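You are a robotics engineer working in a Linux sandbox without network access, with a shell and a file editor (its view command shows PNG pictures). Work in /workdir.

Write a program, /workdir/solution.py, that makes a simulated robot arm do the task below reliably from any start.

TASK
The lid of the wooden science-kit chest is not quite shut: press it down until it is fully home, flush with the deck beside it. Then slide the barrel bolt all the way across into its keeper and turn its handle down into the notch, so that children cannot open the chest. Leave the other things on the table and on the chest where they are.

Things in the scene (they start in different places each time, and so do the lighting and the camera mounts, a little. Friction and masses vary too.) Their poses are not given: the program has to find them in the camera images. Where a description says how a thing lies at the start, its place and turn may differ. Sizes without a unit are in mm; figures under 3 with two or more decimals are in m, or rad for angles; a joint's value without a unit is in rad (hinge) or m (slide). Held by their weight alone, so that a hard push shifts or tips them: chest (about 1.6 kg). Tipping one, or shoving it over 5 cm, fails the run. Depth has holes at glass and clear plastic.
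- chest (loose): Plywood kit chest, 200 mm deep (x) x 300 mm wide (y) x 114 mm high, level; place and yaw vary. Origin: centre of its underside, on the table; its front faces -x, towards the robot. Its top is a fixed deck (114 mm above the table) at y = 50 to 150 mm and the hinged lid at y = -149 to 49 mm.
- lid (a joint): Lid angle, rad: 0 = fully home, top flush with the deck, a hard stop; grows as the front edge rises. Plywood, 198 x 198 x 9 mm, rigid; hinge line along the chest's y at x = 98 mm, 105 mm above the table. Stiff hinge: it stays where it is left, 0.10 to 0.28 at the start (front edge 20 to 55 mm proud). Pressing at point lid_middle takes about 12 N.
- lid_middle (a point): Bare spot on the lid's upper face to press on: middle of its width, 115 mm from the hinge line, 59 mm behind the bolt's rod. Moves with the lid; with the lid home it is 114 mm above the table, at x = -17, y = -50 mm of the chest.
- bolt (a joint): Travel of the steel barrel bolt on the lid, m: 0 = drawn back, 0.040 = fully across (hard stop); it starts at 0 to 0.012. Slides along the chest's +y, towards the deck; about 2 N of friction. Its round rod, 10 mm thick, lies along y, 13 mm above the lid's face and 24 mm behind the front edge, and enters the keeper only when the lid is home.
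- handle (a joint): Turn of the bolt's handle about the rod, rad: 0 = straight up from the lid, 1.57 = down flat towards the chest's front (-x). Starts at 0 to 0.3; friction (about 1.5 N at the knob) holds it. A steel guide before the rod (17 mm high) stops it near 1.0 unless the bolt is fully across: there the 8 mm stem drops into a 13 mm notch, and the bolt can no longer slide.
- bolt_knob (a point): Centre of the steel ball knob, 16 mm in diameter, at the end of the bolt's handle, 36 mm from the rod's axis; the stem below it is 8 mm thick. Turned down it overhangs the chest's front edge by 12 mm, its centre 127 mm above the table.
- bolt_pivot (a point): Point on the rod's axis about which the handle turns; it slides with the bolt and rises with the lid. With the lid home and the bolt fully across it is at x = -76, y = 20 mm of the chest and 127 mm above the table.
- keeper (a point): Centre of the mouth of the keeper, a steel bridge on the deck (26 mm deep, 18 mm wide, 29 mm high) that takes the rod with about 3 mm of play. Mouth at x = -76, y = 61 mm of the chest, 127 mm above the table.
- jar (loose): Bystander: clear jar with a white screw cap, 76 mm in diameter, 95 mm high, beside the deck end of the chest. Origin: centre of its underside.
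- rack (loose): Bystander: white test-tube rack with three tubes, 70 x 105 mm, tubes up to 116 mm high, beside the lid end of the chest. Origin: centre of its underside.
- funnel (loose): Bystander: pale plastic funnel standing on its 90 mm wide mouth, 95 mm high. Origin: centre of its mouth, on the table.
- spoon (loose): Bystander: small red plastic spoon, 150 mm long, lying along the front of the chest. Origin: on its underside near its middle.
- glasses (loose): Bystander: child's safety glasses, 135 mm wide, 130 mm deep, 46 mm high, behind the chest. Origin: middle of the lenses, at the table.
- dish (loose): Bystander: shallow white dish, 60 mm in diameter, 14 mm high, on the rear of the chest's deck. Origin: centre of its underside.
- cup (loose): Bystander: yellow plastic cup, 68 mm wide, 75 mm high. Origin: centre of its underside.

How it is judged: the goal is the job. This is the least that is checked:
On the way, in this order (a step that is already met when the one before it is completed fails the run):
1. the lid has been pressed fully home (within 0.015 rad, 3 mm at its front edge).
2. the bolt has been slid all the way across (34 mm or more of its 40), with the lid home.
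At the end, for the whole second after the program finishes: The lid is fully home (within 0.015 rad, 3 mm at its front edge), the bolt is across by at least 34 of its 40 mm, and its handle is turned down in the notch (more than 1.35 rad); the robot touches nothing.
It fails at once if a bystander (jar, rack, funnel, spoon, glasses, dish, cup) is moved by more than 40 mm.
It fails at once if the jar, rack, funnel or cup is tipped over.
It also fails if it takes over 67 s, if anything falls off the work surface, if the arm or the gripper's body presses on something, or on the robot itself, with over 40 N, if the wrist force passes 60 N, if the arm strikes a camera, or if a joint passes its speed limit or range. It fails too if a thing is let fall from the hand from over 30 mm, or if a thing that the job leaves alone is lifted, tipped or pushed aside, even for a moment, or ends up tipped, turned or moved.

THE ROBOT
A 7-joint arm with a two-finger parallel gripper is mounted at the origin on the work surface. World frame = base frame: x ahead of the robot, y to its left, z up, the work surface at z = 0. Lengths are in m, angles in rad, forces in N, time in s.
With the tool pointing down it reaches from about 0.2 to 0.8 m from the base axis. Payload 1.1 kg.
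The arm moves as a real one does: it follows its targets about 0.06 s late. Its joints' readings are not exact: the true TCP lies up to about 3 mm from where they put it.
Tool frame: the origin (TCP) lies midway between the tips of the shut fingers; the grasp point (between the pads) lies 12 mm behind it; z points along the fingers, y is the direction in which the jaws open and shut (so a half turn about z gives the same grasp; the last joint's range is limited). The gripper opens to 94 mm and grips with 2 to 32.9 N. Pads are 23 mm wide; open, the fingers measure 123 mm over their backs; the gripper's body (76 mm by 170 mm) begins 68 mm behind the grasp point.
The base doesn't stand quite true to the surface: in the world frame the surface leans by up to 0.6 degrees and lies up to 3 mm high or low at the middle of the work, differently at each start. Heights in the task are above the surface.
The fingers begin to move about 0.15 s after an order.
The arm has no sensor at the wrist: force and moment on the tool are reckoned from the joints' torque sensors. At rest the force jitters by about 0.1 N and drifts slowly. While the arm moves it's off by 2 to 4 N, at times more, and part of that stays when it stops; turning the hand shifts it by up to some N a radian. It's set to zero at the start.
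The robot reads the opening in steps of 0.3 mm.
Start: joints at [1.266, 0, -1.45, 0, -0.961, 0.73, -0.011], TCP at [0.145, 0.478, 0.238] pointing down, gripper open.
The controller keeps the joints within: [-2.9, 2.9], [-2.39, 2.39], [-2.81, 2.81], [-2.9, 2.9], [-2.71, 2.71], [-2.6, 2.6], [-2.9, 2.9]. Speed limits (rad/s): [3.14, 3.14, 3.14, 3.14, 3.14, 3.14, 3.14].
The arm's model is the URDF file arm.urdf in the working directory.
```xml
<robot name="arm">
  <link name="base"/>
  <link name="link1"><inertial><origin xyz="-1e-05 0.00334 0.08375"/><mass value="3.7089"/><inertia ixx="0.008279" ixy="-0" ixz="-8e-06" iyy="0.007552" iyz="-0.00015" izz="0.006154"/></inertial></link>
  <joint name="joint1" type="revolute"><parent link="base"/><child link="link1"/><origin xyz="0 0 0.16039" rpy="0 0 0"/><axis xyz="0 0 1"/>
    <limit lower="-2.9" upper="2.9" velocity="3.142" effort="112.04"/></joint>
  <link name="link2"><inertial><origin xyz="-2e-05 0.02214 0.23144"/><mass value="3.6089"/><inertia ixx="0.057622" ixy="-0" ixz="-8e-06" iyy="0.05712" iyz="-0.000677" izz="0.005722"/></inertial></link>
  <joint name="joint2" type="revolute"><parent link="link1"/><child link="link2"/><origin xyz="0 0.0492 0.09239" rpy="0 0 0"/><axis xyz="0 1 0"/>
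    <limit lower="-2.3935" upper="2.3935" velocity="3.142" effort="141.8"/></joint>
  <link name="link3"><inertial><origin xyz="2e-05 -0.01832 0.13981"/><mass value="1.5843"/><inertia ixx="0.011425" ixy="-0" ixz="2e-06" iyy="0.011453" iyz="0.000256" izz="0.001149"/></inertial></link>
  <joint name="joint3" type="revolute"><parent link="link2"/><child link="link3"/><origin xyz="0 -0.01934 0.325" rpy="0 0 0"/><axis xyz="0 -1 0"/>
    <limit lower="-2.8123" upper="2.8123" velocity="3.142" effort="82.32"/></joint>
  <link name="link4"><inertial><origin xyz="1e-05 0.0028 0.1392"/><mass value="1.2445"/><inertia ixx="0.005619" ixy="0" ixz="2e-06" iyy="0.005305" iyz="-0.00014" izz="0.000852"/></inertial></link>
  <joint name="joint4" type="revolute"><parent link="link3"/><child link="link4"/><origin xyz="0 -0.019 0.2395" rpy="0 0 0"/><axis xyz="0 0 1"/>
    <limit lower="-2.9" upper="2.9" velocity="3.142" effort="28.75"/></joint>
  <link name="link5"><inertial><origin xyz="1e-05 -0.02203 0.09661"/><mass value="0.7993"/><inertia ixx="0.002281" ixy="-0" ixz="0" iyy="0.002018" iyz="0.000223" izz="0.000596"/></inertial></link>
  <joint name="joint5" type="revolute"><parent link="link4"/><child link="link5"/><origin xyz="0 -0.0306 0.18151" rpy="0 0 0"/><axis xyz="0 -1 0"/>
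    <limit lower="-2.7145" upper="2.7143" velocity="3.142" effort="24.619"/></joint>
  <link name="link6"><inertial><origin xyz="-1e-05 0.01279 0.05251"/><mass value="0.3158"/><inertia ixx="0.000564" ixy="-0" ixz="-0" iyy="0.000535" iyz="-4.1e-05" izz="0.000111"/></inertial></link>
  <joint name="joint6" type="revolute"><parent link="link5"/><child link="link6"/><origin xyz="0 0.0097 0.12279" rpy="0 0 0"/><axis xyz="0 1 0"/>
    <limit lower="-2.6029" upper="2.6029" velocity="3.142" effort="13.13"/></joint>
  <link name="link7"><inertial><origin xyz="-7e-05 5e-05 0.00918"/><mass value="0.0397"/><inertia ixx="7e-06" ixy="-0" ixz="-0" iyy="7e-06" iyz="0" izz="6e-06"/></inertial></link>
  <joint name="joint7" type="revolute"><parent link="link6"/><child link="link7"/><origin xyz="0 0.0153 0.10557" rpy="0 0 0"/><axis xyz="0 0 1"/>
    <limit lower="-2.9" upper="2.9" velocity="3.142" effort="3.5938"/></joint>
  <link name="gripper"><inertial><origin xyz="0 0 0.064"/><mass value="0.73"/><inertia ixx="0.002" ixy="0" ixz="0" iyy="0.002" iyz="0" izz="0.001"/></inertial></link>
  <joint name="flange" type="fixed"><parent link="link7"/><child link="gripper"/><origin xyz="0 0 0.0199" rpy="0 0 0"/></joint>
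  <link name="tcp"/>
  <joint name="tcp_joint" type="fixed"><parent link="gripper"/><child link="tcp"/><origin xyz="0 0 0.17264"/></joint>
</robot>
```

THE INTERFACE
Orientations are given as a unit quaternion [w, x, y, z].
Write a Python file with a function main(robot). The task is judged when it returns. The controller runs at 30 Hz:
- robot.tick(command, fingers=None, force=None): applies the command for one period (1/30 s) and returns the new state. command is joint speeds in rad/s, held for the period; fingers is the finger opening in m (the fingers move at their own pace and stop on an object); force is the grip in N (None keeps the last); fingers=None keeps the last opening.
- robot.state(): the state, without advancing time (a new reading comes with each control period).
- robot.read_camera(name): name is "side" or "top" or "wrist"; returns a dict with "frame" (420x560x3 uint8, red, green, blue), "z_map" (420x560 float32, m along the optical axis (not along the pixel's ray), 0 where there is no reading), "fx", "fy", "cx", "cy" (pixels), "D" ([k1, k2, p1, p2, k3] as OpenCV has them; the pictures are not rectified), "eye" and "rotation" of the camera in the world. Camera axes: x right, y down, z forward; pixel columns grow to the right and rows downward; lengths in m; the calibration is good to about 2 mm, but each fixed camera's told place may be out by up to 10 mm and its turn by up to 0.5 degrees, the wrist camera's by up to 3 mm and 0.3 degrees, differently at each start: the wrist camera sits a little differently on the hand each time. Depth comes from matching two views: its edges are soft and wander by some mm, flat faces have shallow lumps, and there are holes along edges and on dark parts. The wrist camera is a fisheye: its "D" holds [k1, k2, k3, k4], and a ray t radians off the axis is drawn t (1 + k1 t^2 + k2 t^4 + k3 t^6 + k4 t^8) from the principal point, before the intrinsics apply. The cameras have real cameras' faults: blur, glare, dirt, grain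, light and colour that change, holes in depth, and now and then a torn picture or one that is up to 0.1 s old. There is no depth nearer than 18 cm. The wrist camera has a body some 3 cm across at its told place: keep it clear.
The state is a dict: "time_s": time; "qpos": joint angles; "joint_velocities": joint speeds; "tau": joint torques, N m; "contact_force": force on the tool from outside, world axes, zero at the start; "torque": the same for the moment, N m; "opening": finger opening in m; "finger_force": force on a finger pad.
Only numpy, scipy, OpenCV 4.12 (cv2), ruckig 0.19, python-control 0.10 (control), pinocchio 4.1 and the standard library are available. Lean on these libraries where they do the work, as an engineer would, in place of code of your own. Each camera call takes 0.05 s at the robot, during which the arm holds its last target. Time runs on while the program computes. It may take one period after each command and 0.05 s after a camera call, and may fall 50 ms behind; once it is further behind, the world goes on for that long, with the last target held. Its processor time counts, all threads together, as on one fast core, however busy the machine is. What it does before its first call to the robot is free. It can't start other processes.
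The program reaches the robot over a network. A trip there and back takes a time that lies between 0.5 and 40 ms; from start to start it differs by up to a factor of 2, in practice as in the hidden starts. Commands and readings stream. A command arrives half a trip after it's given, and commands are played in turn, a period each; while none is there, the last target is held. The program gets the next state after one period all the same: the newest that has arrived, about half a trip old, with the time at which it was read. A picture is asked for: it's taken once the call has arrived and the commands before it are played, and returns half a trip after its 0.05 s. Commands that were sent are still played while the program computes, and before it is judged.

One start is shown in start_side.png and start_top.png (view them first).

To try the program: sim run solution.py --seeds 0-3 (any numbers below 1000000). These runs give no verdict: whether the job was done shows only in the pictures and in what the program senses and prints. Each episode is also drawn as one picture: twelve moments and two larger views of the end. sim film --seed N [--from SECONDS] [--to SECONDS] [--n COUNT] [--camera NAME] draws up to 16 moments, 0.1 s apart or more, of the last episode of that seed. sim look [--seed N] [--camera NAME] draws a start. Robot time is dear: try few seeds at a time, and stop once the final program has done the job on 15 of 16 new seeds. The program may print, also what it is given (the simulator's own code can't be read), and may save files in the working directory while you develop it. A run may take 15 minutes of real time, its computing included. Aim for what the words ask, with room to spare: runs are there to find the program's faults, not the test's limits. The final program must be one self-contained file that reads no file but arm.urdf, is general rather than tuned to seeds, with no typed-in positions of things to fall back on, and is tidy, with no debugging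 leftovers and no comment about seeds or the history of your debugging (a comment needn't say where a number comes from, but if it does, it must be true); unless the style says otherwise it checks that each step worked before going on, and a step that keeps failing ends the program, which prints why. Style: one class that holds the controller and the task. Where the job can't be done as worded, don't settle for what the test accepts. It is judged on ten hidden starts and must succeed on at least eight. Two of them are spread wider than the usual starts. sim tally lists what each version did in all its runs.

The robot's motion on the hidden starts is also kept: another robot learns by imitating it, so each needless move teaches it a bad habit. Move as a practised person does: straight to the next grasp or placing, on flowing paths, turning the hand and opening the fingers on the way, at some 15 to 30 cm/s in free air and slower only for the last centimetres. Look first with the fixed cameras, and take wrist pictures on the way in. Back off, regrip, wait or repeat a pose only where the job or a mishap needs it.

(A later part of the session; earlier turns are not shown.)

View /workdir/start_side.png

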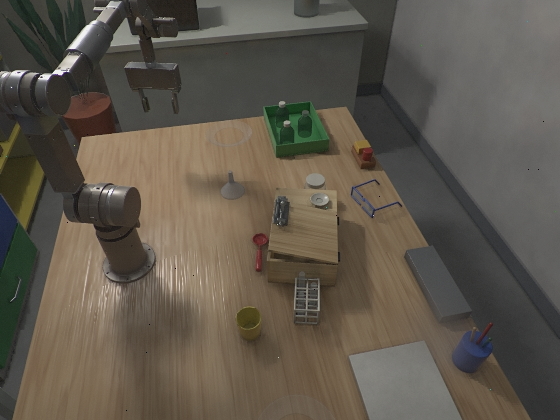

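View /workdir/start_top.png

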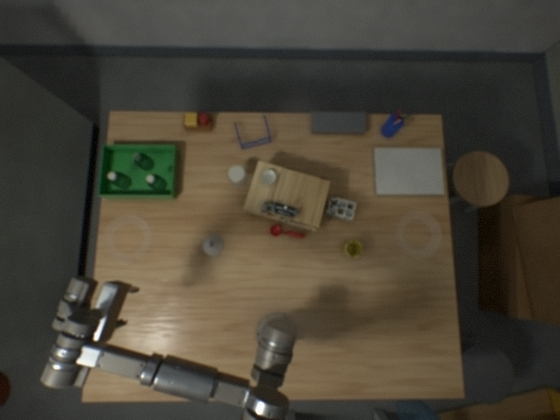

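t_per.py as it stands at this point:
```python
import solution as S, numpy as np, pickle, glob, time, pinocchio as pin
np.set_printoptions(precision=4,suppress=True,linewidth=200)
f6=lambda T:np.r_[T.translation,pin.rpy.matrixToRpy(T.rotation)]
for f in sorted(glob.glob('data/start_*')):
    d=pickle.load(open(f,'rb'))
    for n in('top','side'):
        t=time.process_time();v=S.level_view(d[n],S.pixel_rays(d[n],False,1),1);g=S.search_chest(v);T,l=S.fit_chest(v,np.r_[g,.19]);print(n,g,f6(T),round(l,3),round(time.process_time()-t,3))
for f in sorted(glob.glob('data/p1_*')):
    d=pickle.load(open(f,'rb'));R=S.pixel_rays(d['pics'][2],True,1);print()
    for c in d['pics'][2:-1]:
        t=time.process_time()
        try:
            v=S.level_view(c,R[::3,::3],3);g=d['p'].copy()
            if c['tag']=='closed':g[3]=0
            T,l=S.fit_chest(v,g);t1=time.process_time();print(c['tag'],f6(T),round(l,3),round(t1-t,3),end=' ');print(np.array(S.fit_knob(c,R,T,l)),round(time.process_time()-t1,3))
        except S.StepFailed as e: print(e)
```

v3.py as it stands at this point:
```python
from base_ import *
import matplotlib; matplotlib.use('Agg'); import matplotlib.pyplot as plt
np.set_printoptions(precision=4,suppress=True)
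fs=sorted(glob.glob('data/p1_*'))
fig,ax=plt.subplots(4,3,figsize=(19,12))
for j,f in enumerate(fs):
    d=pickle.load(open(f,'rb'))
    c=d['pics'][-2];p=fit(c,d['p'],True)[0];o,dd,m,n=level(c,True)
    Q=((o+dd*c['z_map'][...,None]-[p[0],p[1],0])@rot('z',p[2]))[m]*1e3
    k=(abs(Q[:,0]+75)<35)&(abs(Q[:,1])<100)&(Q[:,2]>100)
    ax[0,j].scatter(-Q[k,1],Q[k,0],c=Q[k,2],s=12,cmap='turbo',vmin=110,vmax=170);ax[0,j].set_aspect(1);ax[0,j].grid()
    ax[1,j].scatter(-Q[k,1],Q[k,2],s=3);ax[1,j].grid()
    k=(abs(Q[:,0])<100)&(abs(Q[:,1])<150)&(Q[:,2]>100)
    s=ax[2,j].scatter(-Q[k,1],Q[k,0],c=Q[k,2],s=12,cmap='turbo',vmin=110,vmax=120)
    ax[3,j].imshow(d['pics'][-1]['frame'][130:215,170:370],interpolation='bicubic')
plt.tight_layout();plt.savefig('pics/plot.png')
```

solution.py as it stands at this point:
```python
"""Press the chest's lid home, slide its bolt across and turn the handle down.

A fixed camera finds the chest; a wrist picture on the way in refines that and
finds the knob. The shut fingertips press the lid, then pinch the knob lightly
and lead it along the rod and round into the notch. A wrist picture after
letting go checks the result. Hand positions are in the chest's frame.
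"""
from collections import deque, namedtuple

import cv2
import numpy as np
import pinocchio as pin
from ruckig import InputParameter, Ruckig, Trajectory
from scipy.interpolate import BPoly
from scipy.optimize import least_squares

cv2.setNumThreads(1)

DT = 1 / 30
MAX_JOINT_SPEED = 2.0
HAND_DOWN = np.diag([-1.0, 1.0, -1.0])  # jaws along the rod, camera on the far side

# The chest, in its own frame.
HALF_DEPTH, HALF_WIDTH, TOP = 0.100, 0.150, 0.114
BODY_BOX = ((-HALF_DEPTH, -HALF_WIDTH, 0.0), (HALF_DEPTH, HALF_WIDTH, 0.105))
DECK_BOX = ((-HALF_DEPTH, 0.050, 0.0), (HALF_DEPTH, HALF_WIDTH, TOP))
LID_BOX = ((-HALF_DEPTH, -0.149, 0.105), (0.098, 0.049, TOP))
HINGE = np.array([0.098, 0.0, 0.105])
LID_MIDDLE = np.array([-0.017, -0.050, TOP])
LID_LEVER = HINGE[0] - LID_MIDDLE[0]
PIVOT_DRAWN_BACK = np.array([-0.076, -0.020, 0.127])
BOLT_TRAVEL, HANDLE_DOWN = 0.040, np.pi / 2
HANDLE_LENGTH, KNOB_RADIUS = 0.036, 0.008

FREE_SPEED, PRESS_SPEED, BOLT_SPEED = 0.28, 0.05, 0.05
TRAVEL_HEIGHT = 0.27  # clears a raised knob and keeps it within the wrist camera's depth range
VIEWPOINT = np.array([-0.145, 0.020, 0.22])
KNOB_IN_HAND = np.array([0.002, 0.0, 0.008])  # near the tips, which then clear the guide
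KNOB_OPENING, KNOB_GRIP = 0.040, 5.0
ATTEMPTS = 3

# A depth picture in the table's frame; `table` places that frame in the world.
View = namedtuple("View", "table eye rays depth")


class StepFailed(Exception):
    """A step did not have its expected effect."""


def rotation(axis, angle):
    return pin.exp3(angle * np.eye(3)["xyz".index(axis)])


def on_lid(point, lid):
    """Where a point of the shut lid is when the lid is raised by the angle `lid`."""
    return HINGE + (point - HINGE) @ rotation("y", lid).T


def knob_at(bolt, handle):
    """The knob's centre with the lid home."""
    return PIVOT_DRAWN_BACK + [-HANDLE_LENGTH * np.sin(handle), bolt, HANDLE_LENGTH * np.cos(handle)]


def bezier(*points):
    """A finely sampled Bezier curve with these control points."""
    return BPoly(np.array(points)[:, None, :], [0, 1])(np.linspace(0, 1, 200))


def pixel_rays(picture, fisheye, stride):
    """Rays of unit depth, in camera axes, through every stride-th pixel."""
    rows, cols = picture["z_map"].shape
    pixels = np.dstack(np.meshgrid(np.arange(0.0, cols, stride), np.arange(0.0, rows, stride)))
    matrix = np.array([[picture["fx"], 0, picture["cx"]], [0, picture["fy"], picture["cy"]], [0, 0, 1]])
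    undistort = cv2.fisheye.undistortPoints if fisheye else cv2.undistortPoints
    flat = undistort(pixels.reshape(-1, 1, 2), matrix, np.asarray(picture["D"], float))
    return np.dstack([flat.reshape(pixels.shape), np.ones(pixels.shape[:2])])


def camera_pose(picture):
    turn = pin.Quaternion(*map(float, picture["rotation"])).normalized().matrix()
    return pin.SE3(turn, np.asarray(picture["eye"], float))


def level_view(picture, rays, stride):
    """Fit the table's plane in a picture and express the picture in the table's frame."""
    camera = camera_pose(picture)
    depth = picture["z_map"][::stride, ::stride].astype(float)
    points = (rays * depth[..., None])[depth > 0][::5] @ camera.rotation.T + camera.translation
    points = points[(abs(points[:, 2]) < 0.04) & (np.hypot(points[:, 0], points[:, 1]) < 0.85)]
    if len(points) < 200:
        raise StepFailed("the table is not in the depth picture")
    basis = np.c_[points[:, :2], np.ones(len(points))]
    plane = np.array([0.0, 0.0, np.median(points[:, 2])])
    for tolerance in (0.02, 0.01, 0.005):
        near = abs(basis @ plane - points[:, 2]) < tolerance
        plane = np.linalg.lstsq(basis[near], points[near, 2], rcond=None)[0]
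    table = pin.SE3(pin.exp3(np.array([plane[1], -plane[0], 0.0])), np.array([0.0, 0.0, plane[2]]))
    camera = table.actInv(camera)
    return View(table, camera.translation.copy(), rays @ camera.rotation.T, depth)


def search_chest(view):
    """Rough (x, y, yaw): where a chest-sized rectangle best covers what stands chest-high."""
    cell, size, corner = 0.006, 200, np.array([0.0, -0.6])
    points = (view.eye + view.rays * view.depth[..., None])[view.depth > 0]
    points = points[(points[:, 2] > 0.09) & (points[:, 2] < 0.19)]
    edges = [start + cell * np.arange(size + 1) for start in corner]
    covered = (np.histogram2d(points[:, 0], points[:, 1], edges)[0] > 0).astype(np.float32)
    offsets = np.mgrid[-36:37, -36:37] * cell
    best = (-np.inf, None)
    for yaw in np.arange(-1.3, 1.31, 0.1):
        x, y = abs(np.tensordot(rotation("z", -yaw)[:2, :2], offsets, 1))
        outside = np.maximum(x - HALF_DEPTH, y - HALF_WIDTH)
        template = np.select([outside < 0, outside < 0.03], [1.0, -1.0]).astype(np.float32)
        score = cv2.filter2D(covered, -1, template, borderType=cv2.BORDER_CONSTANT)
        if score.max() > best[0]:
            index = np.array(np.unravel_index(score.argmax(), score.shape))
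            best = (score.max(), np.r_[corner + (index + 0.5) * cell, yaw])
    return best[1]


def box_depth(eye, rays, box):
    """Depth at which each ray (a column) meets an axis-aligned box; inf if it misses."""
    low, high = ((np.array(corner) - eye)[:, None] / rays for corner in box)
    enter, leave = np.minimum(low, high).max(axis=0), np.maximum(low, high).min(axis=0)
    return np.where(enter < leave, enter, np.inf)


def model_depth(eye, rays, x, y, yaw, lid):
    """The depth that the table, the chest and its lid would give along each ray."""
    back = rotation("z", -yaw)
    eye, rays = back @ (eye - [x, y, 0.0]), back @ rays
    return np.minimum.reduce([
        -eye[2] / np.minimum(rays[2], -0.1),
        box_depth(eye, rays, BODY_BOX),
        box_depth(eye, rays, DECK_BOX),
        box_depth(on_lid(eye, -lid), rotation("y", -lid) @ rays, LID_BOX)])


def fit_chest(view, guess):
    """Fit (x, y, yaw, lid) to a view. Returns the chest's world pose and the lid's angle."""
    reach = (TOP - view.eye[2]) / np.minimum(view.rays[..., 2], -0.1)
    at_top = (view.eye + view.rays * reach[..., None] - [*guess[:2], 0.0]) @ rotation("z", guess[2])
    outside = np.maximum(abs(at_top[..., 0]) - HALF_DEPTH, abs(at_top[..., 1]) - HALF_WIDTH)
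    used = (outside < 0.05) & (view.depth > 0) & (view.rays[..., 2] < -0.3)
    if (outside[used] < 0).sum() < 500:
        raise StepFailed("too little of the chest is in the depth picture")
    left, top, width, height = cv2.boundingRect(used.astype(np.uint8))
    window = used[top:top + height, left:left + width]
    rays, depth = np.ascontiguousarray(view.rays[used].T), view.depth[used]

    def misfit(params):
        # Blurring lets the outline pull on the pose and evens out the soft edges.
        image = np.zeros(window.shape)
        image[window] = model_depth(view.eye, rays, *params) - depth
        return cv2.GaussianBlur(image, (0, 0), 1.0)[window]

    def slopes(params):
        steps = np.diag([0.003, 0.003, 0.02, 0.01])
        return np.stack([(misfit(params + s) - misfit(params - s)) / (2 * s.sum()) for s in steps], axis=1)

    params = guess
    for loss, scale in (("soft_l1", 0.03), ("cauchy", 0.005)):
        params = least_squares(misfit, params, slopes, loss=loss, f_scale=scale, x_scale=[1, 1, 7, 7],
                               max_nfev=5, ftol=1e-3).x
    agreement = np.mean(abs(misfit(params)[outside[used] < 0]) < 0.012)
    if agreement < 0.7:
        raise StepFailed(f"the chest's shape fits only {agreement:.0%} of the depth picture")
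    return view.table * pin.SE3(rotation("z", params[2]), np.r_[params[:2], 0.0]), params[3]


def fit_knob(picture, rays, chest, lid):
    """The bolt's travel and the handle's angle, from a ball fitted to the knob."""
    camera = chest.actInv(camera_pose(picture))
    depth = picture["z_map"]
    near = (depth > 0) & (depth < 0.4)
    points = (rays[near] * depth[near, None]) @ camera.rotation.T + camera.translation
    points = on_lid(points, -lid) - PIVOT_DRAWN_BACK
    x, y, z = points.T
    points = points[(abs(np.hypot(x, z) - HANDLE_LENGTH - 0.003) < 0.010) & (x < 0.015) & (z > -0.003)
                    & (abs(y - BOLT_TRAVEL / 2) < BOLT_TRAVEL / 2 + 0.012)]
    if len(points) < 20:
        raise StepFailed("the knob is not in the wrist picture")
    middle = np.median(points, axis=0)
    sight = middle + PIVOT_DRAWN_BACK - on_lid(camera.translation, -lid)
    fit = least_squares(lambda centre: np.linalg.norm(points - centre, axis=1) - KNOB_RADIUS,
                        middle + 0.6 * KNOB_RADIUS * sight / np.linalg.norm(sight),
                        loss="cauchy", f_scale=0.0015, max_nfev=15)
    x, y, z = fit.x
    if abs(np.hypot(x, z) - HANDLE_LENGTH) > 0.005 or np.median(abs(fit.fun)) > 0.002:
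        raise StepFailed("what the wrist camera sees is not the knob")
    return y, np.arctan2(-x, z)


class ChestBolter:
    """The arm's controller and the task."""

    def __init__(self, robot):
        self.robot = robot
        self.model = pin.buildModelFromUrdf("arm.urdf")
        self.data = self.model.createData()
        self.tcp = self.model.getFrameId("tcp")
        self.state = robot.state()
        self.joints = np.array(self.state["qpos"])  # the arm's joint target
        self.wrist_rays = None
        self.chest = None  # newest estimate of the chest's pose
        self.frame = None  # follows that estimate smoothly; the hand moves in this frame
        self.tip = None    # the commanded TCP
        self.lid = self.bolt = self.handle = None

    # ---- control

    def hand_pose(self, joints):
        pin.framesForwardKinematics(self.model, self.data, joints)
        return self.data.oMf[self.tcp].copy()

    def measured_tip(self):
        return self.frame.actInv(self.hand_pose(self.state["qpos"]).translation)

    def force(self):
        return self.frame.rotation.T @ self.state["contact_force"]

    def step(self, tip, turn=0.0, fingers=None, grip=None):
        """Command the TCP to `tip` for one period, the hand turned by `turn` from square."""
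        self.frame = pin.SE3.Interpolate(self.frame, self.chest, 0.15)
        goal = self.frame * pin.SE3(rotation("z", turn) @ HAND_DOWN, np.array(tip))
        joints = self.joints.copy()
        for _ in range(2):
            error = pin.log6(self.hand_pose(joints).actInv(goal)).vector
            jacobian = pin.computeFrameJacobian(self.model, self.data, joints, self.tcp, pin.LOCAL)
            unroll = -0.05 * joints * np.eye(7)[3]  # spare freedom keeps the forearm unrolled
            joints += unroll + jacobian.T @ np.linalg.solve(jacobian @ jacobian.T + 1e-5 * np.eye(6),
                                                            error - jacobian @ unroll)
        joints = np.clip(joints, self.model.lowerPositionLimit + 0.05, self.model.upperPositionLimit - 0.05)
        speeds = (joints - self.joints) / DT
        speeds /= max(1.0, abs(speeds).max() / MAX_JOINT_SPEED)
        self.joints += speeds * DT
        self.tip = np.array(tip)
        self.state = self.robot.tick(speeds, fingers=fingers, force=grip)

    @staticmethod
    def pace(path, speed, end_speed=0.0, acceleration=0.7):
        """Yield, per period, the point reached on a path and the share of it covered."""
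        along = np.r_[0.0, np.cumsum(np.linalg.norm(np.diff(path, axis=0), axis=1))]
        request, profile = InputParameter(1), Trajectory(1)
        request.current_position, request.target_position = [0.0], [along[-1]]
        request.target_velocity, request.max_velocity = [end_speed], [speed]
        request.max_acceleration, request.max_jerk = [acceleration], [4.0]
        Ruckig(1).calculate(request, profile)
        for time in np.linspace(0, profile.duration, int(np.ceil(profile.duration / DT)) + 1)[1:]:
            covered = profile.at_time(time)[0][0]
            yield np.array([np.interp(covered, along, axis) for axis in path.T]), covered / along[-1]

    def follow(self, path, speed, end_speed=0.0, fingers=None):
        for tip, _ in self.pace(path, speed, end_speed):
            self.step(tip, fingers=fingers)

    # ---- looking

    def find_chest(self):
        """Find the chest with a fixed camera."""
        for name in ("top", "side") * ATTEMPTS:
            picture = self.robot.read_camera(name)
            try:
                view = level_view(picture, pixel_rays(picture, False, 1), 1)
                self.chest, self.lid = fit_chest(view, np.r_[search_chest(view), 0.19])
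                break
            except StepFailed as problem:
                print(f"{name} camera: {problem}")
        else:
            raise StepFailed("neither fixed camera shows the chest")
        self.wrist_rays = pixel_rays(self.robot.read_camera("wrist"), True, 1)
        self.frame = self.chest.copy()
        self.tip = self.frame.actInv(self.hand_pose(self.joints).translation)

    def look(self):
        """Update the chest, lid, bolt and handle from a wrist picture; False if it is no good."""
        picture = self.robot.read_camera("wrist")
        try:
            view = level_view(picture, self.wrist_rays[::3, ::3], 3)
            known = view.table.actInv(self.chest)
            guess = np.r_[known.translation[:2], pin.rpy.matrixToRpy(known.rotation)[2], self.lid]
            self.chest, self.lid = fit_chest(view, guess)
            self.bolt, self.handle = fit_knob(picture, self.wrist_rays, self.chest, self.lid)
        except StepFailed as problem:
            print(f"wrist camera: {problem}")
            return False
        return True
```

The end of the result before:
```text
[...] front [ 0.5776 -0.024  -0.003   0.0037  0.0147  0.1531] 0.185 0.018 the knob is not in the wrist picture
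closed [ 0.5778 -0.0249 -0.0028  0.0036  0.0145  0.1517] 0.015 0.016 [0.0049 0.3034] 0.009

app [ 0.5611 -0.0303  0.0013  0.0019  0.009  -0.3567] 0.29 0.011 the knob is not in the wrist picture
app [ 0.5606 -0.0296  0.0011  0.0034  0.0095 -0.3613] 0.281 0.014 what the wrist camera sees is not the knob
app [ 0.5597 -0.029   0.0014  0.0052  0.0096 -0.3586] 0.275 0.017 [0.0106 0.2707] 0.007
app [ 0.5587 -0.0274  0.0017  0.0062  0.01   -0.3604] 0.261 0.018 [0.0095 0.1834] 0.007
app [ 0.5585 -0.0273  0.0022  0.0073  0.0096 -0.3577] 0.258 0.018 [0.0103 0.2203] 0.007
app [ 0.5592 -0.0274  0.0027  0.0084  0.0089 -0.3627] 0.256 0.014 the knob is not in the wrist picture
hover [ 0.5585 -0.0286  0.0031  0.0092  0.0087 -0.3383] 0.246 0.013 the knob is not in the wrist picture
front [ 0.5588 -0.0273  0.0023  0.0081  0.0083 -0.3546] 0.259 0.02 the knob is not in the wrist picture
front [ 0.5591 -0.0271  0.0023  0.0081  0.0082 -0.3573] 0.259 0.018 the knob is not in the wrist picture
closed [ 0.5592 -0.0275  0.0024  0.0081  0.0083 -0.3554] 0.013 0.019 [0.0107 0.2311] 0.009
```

```bash
cd /workdir; python - <<'E'
s=open('solution.py').read()
s=s.replace('''    return view.table * pin.SE3(rotation("z", params[2]), np.r_[params[:2], 0.0]), params[3]
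''','''    pose = pin.SE3(rotation("z", params[2]), np.r_[params[:2], 0.0])
    points = (view.eye + rays.T * depth[:, None] - pose.translation) @ pose.rotation
    return view.table * pose, lid_slope(points, params[3])
''')
s=s.replace('''def fit_chest(view, guess):''','''def lid_slope(points, guess):
    """The lid's angle, from the slope of its bare face among points in the chest's frame."""
    x, y, z = on_lid(points, -guess).T
    bare = (x > -0.045) & (x < 0.085) & (abs(y - LID_MIDDLE[1]) < 0.085) & (abs(z - TOP) < 0.012)
    if bare.sum() < 150:
        raise StepFailed("too little of the lid is in the depth picture")
    return guess - np.arctan(np.polyfit(x[bare], z[bare], 1)[0])


def fit_chest(view, guess):''')
open('solution.py','w').write(s)
E
OMP_NUM_THREADS=1 python t_per.py
```

```text
top [ 0.567 -0.027 -0.4  ] [ 0.5678 -0.0258  0.0106  0.0063  0.0039 -0.3602] 0.257 0.124
side [ 0.561 -0.027 -0.3  ] [ 0.5575 -0.0243  0.0003  0.0065  0.0103 -0.3449] 0.24 0.15
top [ 0.615 -0.117  0.2  ] [ 0.6171 -0.1167  0.0042 -0.0043 -0.0083  0.202 ] 0.123 0.137
side [ 0.621 -0.111  0.2  ] [ 0.6224 -0.1078 -0.0107 -0.0073 -0.0111  0.201 ] 0.111 0.142
top [ 0.609  0.045 -0.1  ] [ 0.6112  0.0448  0.0068  0.0087 -0.0042 -0.0744] 0.216 0.131
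side [ 0.615  0.051 -0.1  ] [ 0.6151  0.0525  0.0024  0.0108 -0.0069 -0.0657] 0.207 0.139
top [ 0.603 -0.063 -0.2  ] [ 0.6066 -0.0614 -0.0036 -0.0004  0.0073 -0.1705] 0.208 0.123
side [ 0.603 -0.069 -0.2  ] [ 0.6045 -0.0669 -0.0009 -0.0006  0.0106 -0.1708] 0.224 0.134
top [ 0.573 -0.015  0.2  ] [ 0.5716 -0.0113 -0.0077  0.0075  0.0104  0.1527] 0.162 0.112
side [ 0.579 -0.033  0.2  ] [ 0.5811 -0.0297 -0.0055 -0.0007  0.012   0.1595] 0.169 0.131
top [ 0.519  0.105 -0.1  ] [ 0.5236  0.1037 -0.0047  0.0093  0.0014 -0.0469] 0.114 0.127
side [ 0.519  0.099 -0.1  ] [ 0.5178  0.1052  0.0086  0.0132 -0.0017 -0.0413] 0.113 0.125
top [0.513 0.021 0.1  ] [ 0.5143  0.0199  0.0032  0.0067 -0.0121  0.0795] 0.148 0.14
side [0.507 0.021 0.1  ] [ 0.5074  0.0288  0.0011  0.009  -0.0046  0.0765] 0.148 0.138
top [0.525 0.039 0.   ] [ 0.5272  0.0393  0.0001 -0.0023  0.0061  0.027 ] 0.284 0.127
side [0.537 0.045 0.   ] [0.536  0.0501 0.0037 0.0009 0.0004 0.0115] 0.277 0.133
top [0.465 0.195 0.6  ] [ 0.463   0.198   0.0019 -0.      0.0047  0.5717] 0.254 0.147
side [0.459 0.189 0.6  ] [ 0.4607  0.1961 -0.0044 -0.0008  0.0075  0.5633] 0.246 0.13
top [ 0.555 -0.063  0.2  ] [ 0.5573 -0.0625 -0.0015 -0.0034  0.0063  0.1684] 0.217 0.122
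side [ 0.537 -0.063  0.2  ] [ 0.5383 -0.0568 -0.0055  0.0042  0.0097  0.1714] 0.218 0.14
top [ 0.603 -0.033 -0.2  ] [ 0.6025 -0.033   0.002   0.0082  0.0106 -0.2592] 0.186 0.124
side [ 0.603 -0.027 -0.3  ] [ 0.5984 -0.0204  0.0035  0.0064  0.0121 -0.2483] 0.204 0.128
top [ 0.489 -0.039 -0.3  ] [ 0.4856 -0.0386 -0.0006 -0.0042 -0.0002 -0.3314] 0.113 0.136
side [ 0.495 -0.045 -0.3  ] [ 0.4972 -0.0408  0.0072  0.0005 -0.0043 -0.3237] 0.145 0.152

too little of the lid is in the depth picture
app [ 0.5995  0.0386  0.0013  0.0027  0.0016 -0.0729] 0.209 0.016 [0.008  0.0387] 0.008
app [ 0.5991  0.039   0.001   0.0032  0.0026 -0.074 ] 0.21 0.019 [0.009  0.0593] 0.007
app [ 0.5986  0.0391  0.0009  0.0041  0.0029 -0.0678] 0.208 0.016 [0.0095 0.0449] 0.005
app [ 0.5981  0.0397  0.0009  0.0041  0.0034 -0.0718] 0.208 0.016 [0.0086 0.0326] 0.008
app [ 0.5987  0.0398  0.0009  0.0048  0.004  -0.0725] 0.208 0.02 the knob is not in the wrist picture
hover [ 0.599   0.0414  0.001   0.005   0.0042 -0.0681] 0.207 0.015 the knob is not in the wrist picture
front [ 0.5981  0.0411  0.0004  0.0045  0.0041 -0.0735] 0.209 0.017 the knob is not in the wrist picture
front [ 0.5979  0.0404  0.0005  0.0047  0.0037 -0.0731] 0.209 0.019 the knob is not in the wrist picture
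closed [ 0.5975  0.0402  0.0004  0.0046  0.0039 -0.067 ] -0.001 0.019 [0.0098 0.0327] 0.009

too little of the lid is in the depth picture
app [ 0.5779 -0.0281 -0.0033 -0.0007  0.0153  0.1493] 0.157 0.015 [0.0042 0.2303] 0.007
app [ 0.5773 -0.027  -0.0033  0.0005  0.0152  0.1489] 0.156 0.017 [0.0034 0.2523] 0.007
app [ 0.5768 -0.0263 -0.0031  0.0013  0.0158  0.157 ] 0.156 0.018 [0.0043 0.2521] 0.008
app [ 0.5768 -0.0253 -0.0031  0.0025  0.0155  0.157 ] 0.156 0.014 [0.0044 0.265 ] 0.008
app [ 0.5773 -0.0249 -0.0027  0.003   0.0154  0.1515] 0.156 0.019 the knob is not in the wrist picture
hover [ 0.5782 -0.0252 -0.0024  0.0038  0.0148  0.1526] 0.155 0.019 the knob is not in the wrist picture
front [ 0.5774 -0.024  -0.003   0.0038  0.0148  0.1588] 0.157 0.019 the knob is not in the wrist picture
front [ 0.5776 -0.024  -0.003   0.0037  0.0147  0.1531] 0.156 0.02 the knob is not in the wrist picture
closed [ 0.5778 -0.0249 -0.0028  0.0036  0.0145  0.1517] 0.001 0.019 [0.0049 0.2613] 0.009

too little of the lid is in the depth picture
app [ 0.5606 -0.0296  0.0011  0.0034  0.0095 -0.3613] 0.254 0.015 [0.0098 0.1615] 0.008
app [ 0.5597 -0.029   0.0014  0.0052  0.0096 -0.3586] 0.25 0.021 [0.0104 0.1838] 0.008
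app [ 0.5587 -0.0274  0.0017  0.0062  0.01   -0.3604] 0.246 0.021 [0.0094 0.1499] 0.007
app [ 0.5585 -0.0273  0.0022  0.0073  0.0096 -0.3577] 0.246 0.02 [0.0103 0.1901] 0.007
app [ 0.5592 -0.0274  0.0027  0.0084  0.0089 -0.3627] 0.247 0.015 the knob is not in the wrist picture
hover [ 0.5585 -0.0286  0.0031  0.0092  0.0087 -0.3383] 0.248 0.012 the knob is not in the wrist picture
front [ 0.5588 -0.0273  0.0023  0.0081  0.0083 -0.3546] 0.247 0.015 the knob is not in the wrist picture
front [ 0.5591 -0.0271  0.0023  0.0081  0.0082 -0.3573] 0.247 0.021 the knob is not in the wrist picture
closed [ 0.5592 -0.0275  0.0024  0.0081  0.0083 -0.3554] -0.0 0.021 [0.0107 0.1959] 0.009
```

```bash
cd /workdir; cat >> solution.py <<'E'

    def back_off_and_look(self):
        """Rise up and back to where the wrist camera sees the whole bolt, and look."""
        viewpoint = on_lid(VIEWPOINT, self.lid)
        rise = np.r_[self.tip[:2], max(self.tip[2], viewpoint[2])]
        self.follow(bezier(self.tip, rise, viewpoint), FREE_SPEED)
        if not any(self.look() for _ in range(ATTEMPTS)):
            raise StepFailed("the wrist camera cannot make out the lid and the knob")

    # ---- the task

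    def path_to_lid(self):
        """Straight across at travel height, then round and down to just above the lid's middle."""
        end = on_lid(LID_MIDDLE + [0, 0, 0.012], self.lid)
        corner = np.r_[end[:2], TRAVEL_HEIGHT]
        distance = np.linalg.norm(corner - self.tip)
        bend = corner + (self.tip - corner) * min(0.10 / distance, 0.5)
        return np.vstack([self.tip, bezier(bend, corner, end)])

    def approach(self):
        """Go to the lid, squaring the hand, shutting the fingers and looking on the way."""
        hand = self.frame.rotation.T @ self.hand_pose(self.joints).rotation @ HAND_DOWN
        turn = pin.rpy.matrixToRpy(hand)[2]
        path = self.path_to_lid()
        look_distances = [0.20, 0.16, 0.12]
        for tip, share in self.pace(path, FREE_SPEED, PRESS_SPEED, 0.5):
            turn_left = 0.5 + 0.5 * np.cos(np.pi * min(share / 0.75, 1.0))
            self.step(tip, turn * turn_left, fingers=0.0, grip=KNOB_GRIP)
            if self.bolt is None and np.linalg.norm((tip - path[-1])[:2]) < look_distances[0]:
                look_distances.pop(0)
                if not self.look() and not look_distances:
                    self.back_off_and_look()
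                    self.follow(self.path_to_lid(), FREE_SPEED, PRESS_SPEED)
                    return

    def press_lid(self):
        """Follow the lid's arc down until it stops dead at the deck's height."""
        lid = (self.tip[2] - TOP) / LID_LEVER
        offset = self.tip - on_lid(LID_MIDDLE, lid)
        unloaded = self.force()[2]
        heights = deque(maxlen=6)
        while True:
            heights.append(self.measured_tip()[2] - TOP)
            force = self.force()[2] - unloaded
            stalled = len(heights) == heights.maxlen and heights[0] - heights[-1] < 0.0005
            if stalled and force > 17 and heights[-1] < 0.007:
                break
            if force > 34 or lid < -0.25:
                raise StepFailed(f"the lid stopped {heights[-1] * 1000:.0f} mm above the deck at {force:.0f} N")
            lid -= np.interp(heights[-1], [0.003, 0.012], [0.4, 1.0]) * PRESS_SPEED * DT / LID_LEVER
            offset *= 0.9
            self.step(on_lid(LID_MIDDLE, max(lid, 0.0)) + [0, 0, min(lid, 0.0) * LID_LEVER] + offset)
        self.lid = 0.0
        self.chest = self.chest * pin.SE3(np.eye(3), np.array([0.0, 0.0, heights[-1]]))

    def grasp_knob(self):
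        """Hop over to the knob, opening on the way, and pinch it along the rod."""
        end = knob_at(self.bolt, self.handle) - KNOB_IN_HAND
        rise = np.r_[self.tip[:2], max(self.tip[2], 0.165)]
        over = np.r_[0.6 * self.tip[0] + 0.4 * end[0], end[1], 0.195]
        for tip, share in self.pace(bezier(self.tip, rise, over, np.r_[end[:2], 0.190], end), 0.18):
            self.step(tip, fingers=KNOB_OPENING)
        openings = deque(maxlen=3)
        for _ in range(30):
            self.step(end, fingers=0.0)
            openings.append(self.state["opening"])
            if openings[0] < 0.025 and len(openings) == openings.maxlen and np.ptp(openings) < 0.0005:
                break
        self.check_hold("the fingers missed the knob")

    def check_hold(self, complaint):
        if abs(self.state["opening"] - 2 * KNOB_RADIUS) > 0.005:
            raise StepFailed(f"{complaint} (opening {self.state['opening'] * 1000:.0f} mm)")

    def slide_bolt(self):
        end = knob_at(BOLT_TRAVEL + 0.006, self.handle) - KNOB_IN_HAND
        self.follow(np.array([self.tip, end]), 0.03)
        for _ in range(8):
            self.step(end)
        self.bolt = BOLT_TRAVEL + 0.003
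        self.check_hold("the knob slipped out while sliding")

    def turn_handle(self):
        """Lead the knob round the rod, down into the notch."""
        arc = [knob_at(self.bolt, handle) for handle in np.linspace(self.handle, HANDLE_DOWN + 0.08, 60)]
        self.follow(np.array(arc) - KNOB_IN_HAND, BOLT_SPEED)
        for _ in range(4):
            self.step(self.tip)
        self.check_hold("the knob slipped out while turning")

    def let_go(self):
        for _ in range(15):
            self.step(self.tip, fingers=KNOB_OPENING)
            if self.state["opening"] > 2 * KNOB_RADIUS + 0.006:
                break

    def run(self):
        self.find_chest()
        self.approach()
        self.press_lid()
        self.grasp_knob()
        self.slide_bolt()
        self.turn_handle()
        self.let_go()
        self.back_off_and_look()
        print(self.lid, self.bolt, self.handle)


def main(robot):
    try:
        ChestBolter(robot).run()
    except StepFailed as problem:
        print(f"Stopped: {problem}")
E
cat > wrap.txt <<'E'


import pickle, time as _t
_LOG=[];_PICS=[];_TAG=['']
def _wrap(n):
    f=getattr(ChestBolter,n)
    def g(self,*a,**k):
        if n!='look':_TAG[0]=n
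        r=f(self,*a,**k)
        if n=='look':
            c=self.chest;print('look',r,'t=%.2f'%self.state['time_s'],np.round(np.r_[c.translation*1e3,np.degrees(pin.rpy.matrixToRpy(c.rotation)[2])],1),np.round([self.lid,self.bolt or 0,self.handle or 0],4))
        return r
    setattr(ChestBolter,n,g)
for n in 'look approach press_lid grasp_knob slide_bolt turn_handle let_go back_off_and_look'.split():_wrap(n)
_step=ChestBolter.step
def _s(self,*a,**k):
    _step(self,*a,**k);_LOG.append(dict(self.state,cmd=self.tip,pos=self.measured_tip(),f=self.force(),tag=_TAG[0],qc=self.joints.copy(),w=self.hand_pose(self.state['qpos']).translation))
ChestBolter.step=_s
class _R:
    def __init__(s,r):s.r=r;s.tick=r.tick;s.state=r.state
    def read_camera(s,n):
        c=s.r.read_camera(n);_PICS.append((n,c));return c
_main=main
def main(robot):
    try:_main(_R(robot))
    finally:
        n='data/run_%d.pkl'%(_t.time()*1000);pickle.dump(dict(log=_LOG,pics=_PICS),open(n,'wb'));print(n)
E
cat > dev.sh <<'E'
cat solution.py wrap.txt $2 > dev.py; sim run dev.py --seeds $1 | tee last.txt
E
cat > pl.py <<'E'
import numpy as np,pickle,re,sys,matplotlib; matplotlib.use('Agg'); import matplotlib.pyplot as plt
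fs=re.findall(r'data/run_\d+.pkl',open('last.txt').read())
if len(sys.argv)>1: fs=[fs[int(i)] for i in sys.argv[1:]]
fig,ax=plt.subplots(4,len(fs),figsize=(20,13),squeeze=False)
for j,f in enumerate(fs):
    L=[l for l in pickle.load(open(f,'rb'))['log'] if l['tag']!='approach'];g=lambda k:np.array([l[k] for l in L]);t=g('time_s')
    ax[0,j].plot(t,g('f')-g('f')[0]);ax[1,j].plot(t,(g('cmd')-g('pos'))*1e3);ax[1,j].set_ylim(-12,12)
    ax[2,j].plot(t,(g('pos')-[-.076,.02,.127])*1e3);ax[2,j].set_ylim(-50,60)
    ax[3,j].plot(t,g('opening')*1e3,t,g('finger_force'));ax[3,j].set_ylim(0,22)
    T=g('tag')
    for a in ax[:,j]:
        a.grid()
        for i in np.nonzero(T[1:]!=T[:-1])[0]:a.axvline(t[i],c='k',lw=.5)
plt.tight_layout();plt.savefig('pics/plot.png')
E
sh dev.sh 0-2; python pl.py
```

View /workdir/pics/plot.png

```text
seed 0: ran (12.07 s, 0.11 s of it while the program computed)
  peaks (forces smoothed over 0.04 s; joint_speed as a share of its limit): {'wrist_N': 29.0, 'joint_speed': 0.22}
  printed:
    look True t=2.31 [558.8 -27.3   1.8 -20.6] [0.2459 0.0101 0.1579]
    look True t=10.72 [558.6 -26.5   2.2 -20.7] [-2.0000e-04  4.0900e-02  1.4393e+00]
    -0.00015740373053202243 0.04092353718648301 1.4393230946962983
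    data/run_1799222571504.pkl
seed 1: ran (12.02 s, 0.11 s of it while the program computed)
  peaks (forces smoothed over 0.04 s; joint_speed as a share of its limit): {'wrist_N': 27.46, 'joint_speed': 0.21}
  printed:
    look True t=2.34 [577.3 -25.7  -3.3   8.9] [0.1549 0.0041 0.2382]
    look True t=10.66 [576.  -21.3  -3.1   7.8] [-3.0000e-04  3.9600e-02  1.4997e+00]
    -0.0002589004601165155 0.039559972809860525 1.499703127409569
    data/run_1799222571407.pkl
seed 2: ran (12.18 s, 0.11 s of it while the program computed)
  peaks (forces smoothed over 0.04 s; joint_speed as a share of its limit): {'wrist_N': 29.03, 'joint_speed': 0.21}
  printed:
    look True t=2.24 [598.1  39.7   0.9  -4.1] [0.2098 0.0089 0.0369]
    look True t=10.83 [ 5.982e+02  4.170e+01  4.000e-01 -4.400e+00] [-1.3000e-03  3.8400e-02  1.4472e+00]
    -0.0013065794731153147 0.03841147755898641 1.447206869273588
    data/run_1799222571640.pkl
seed 0 drawn, picture: /workdir/pics/film_18_0.png
seed 1 drawn, picture: /workdir/pics/film_18_1.png
seed 2 drawn, picture: /workdir/pics/film_18_2.png
3 run
```

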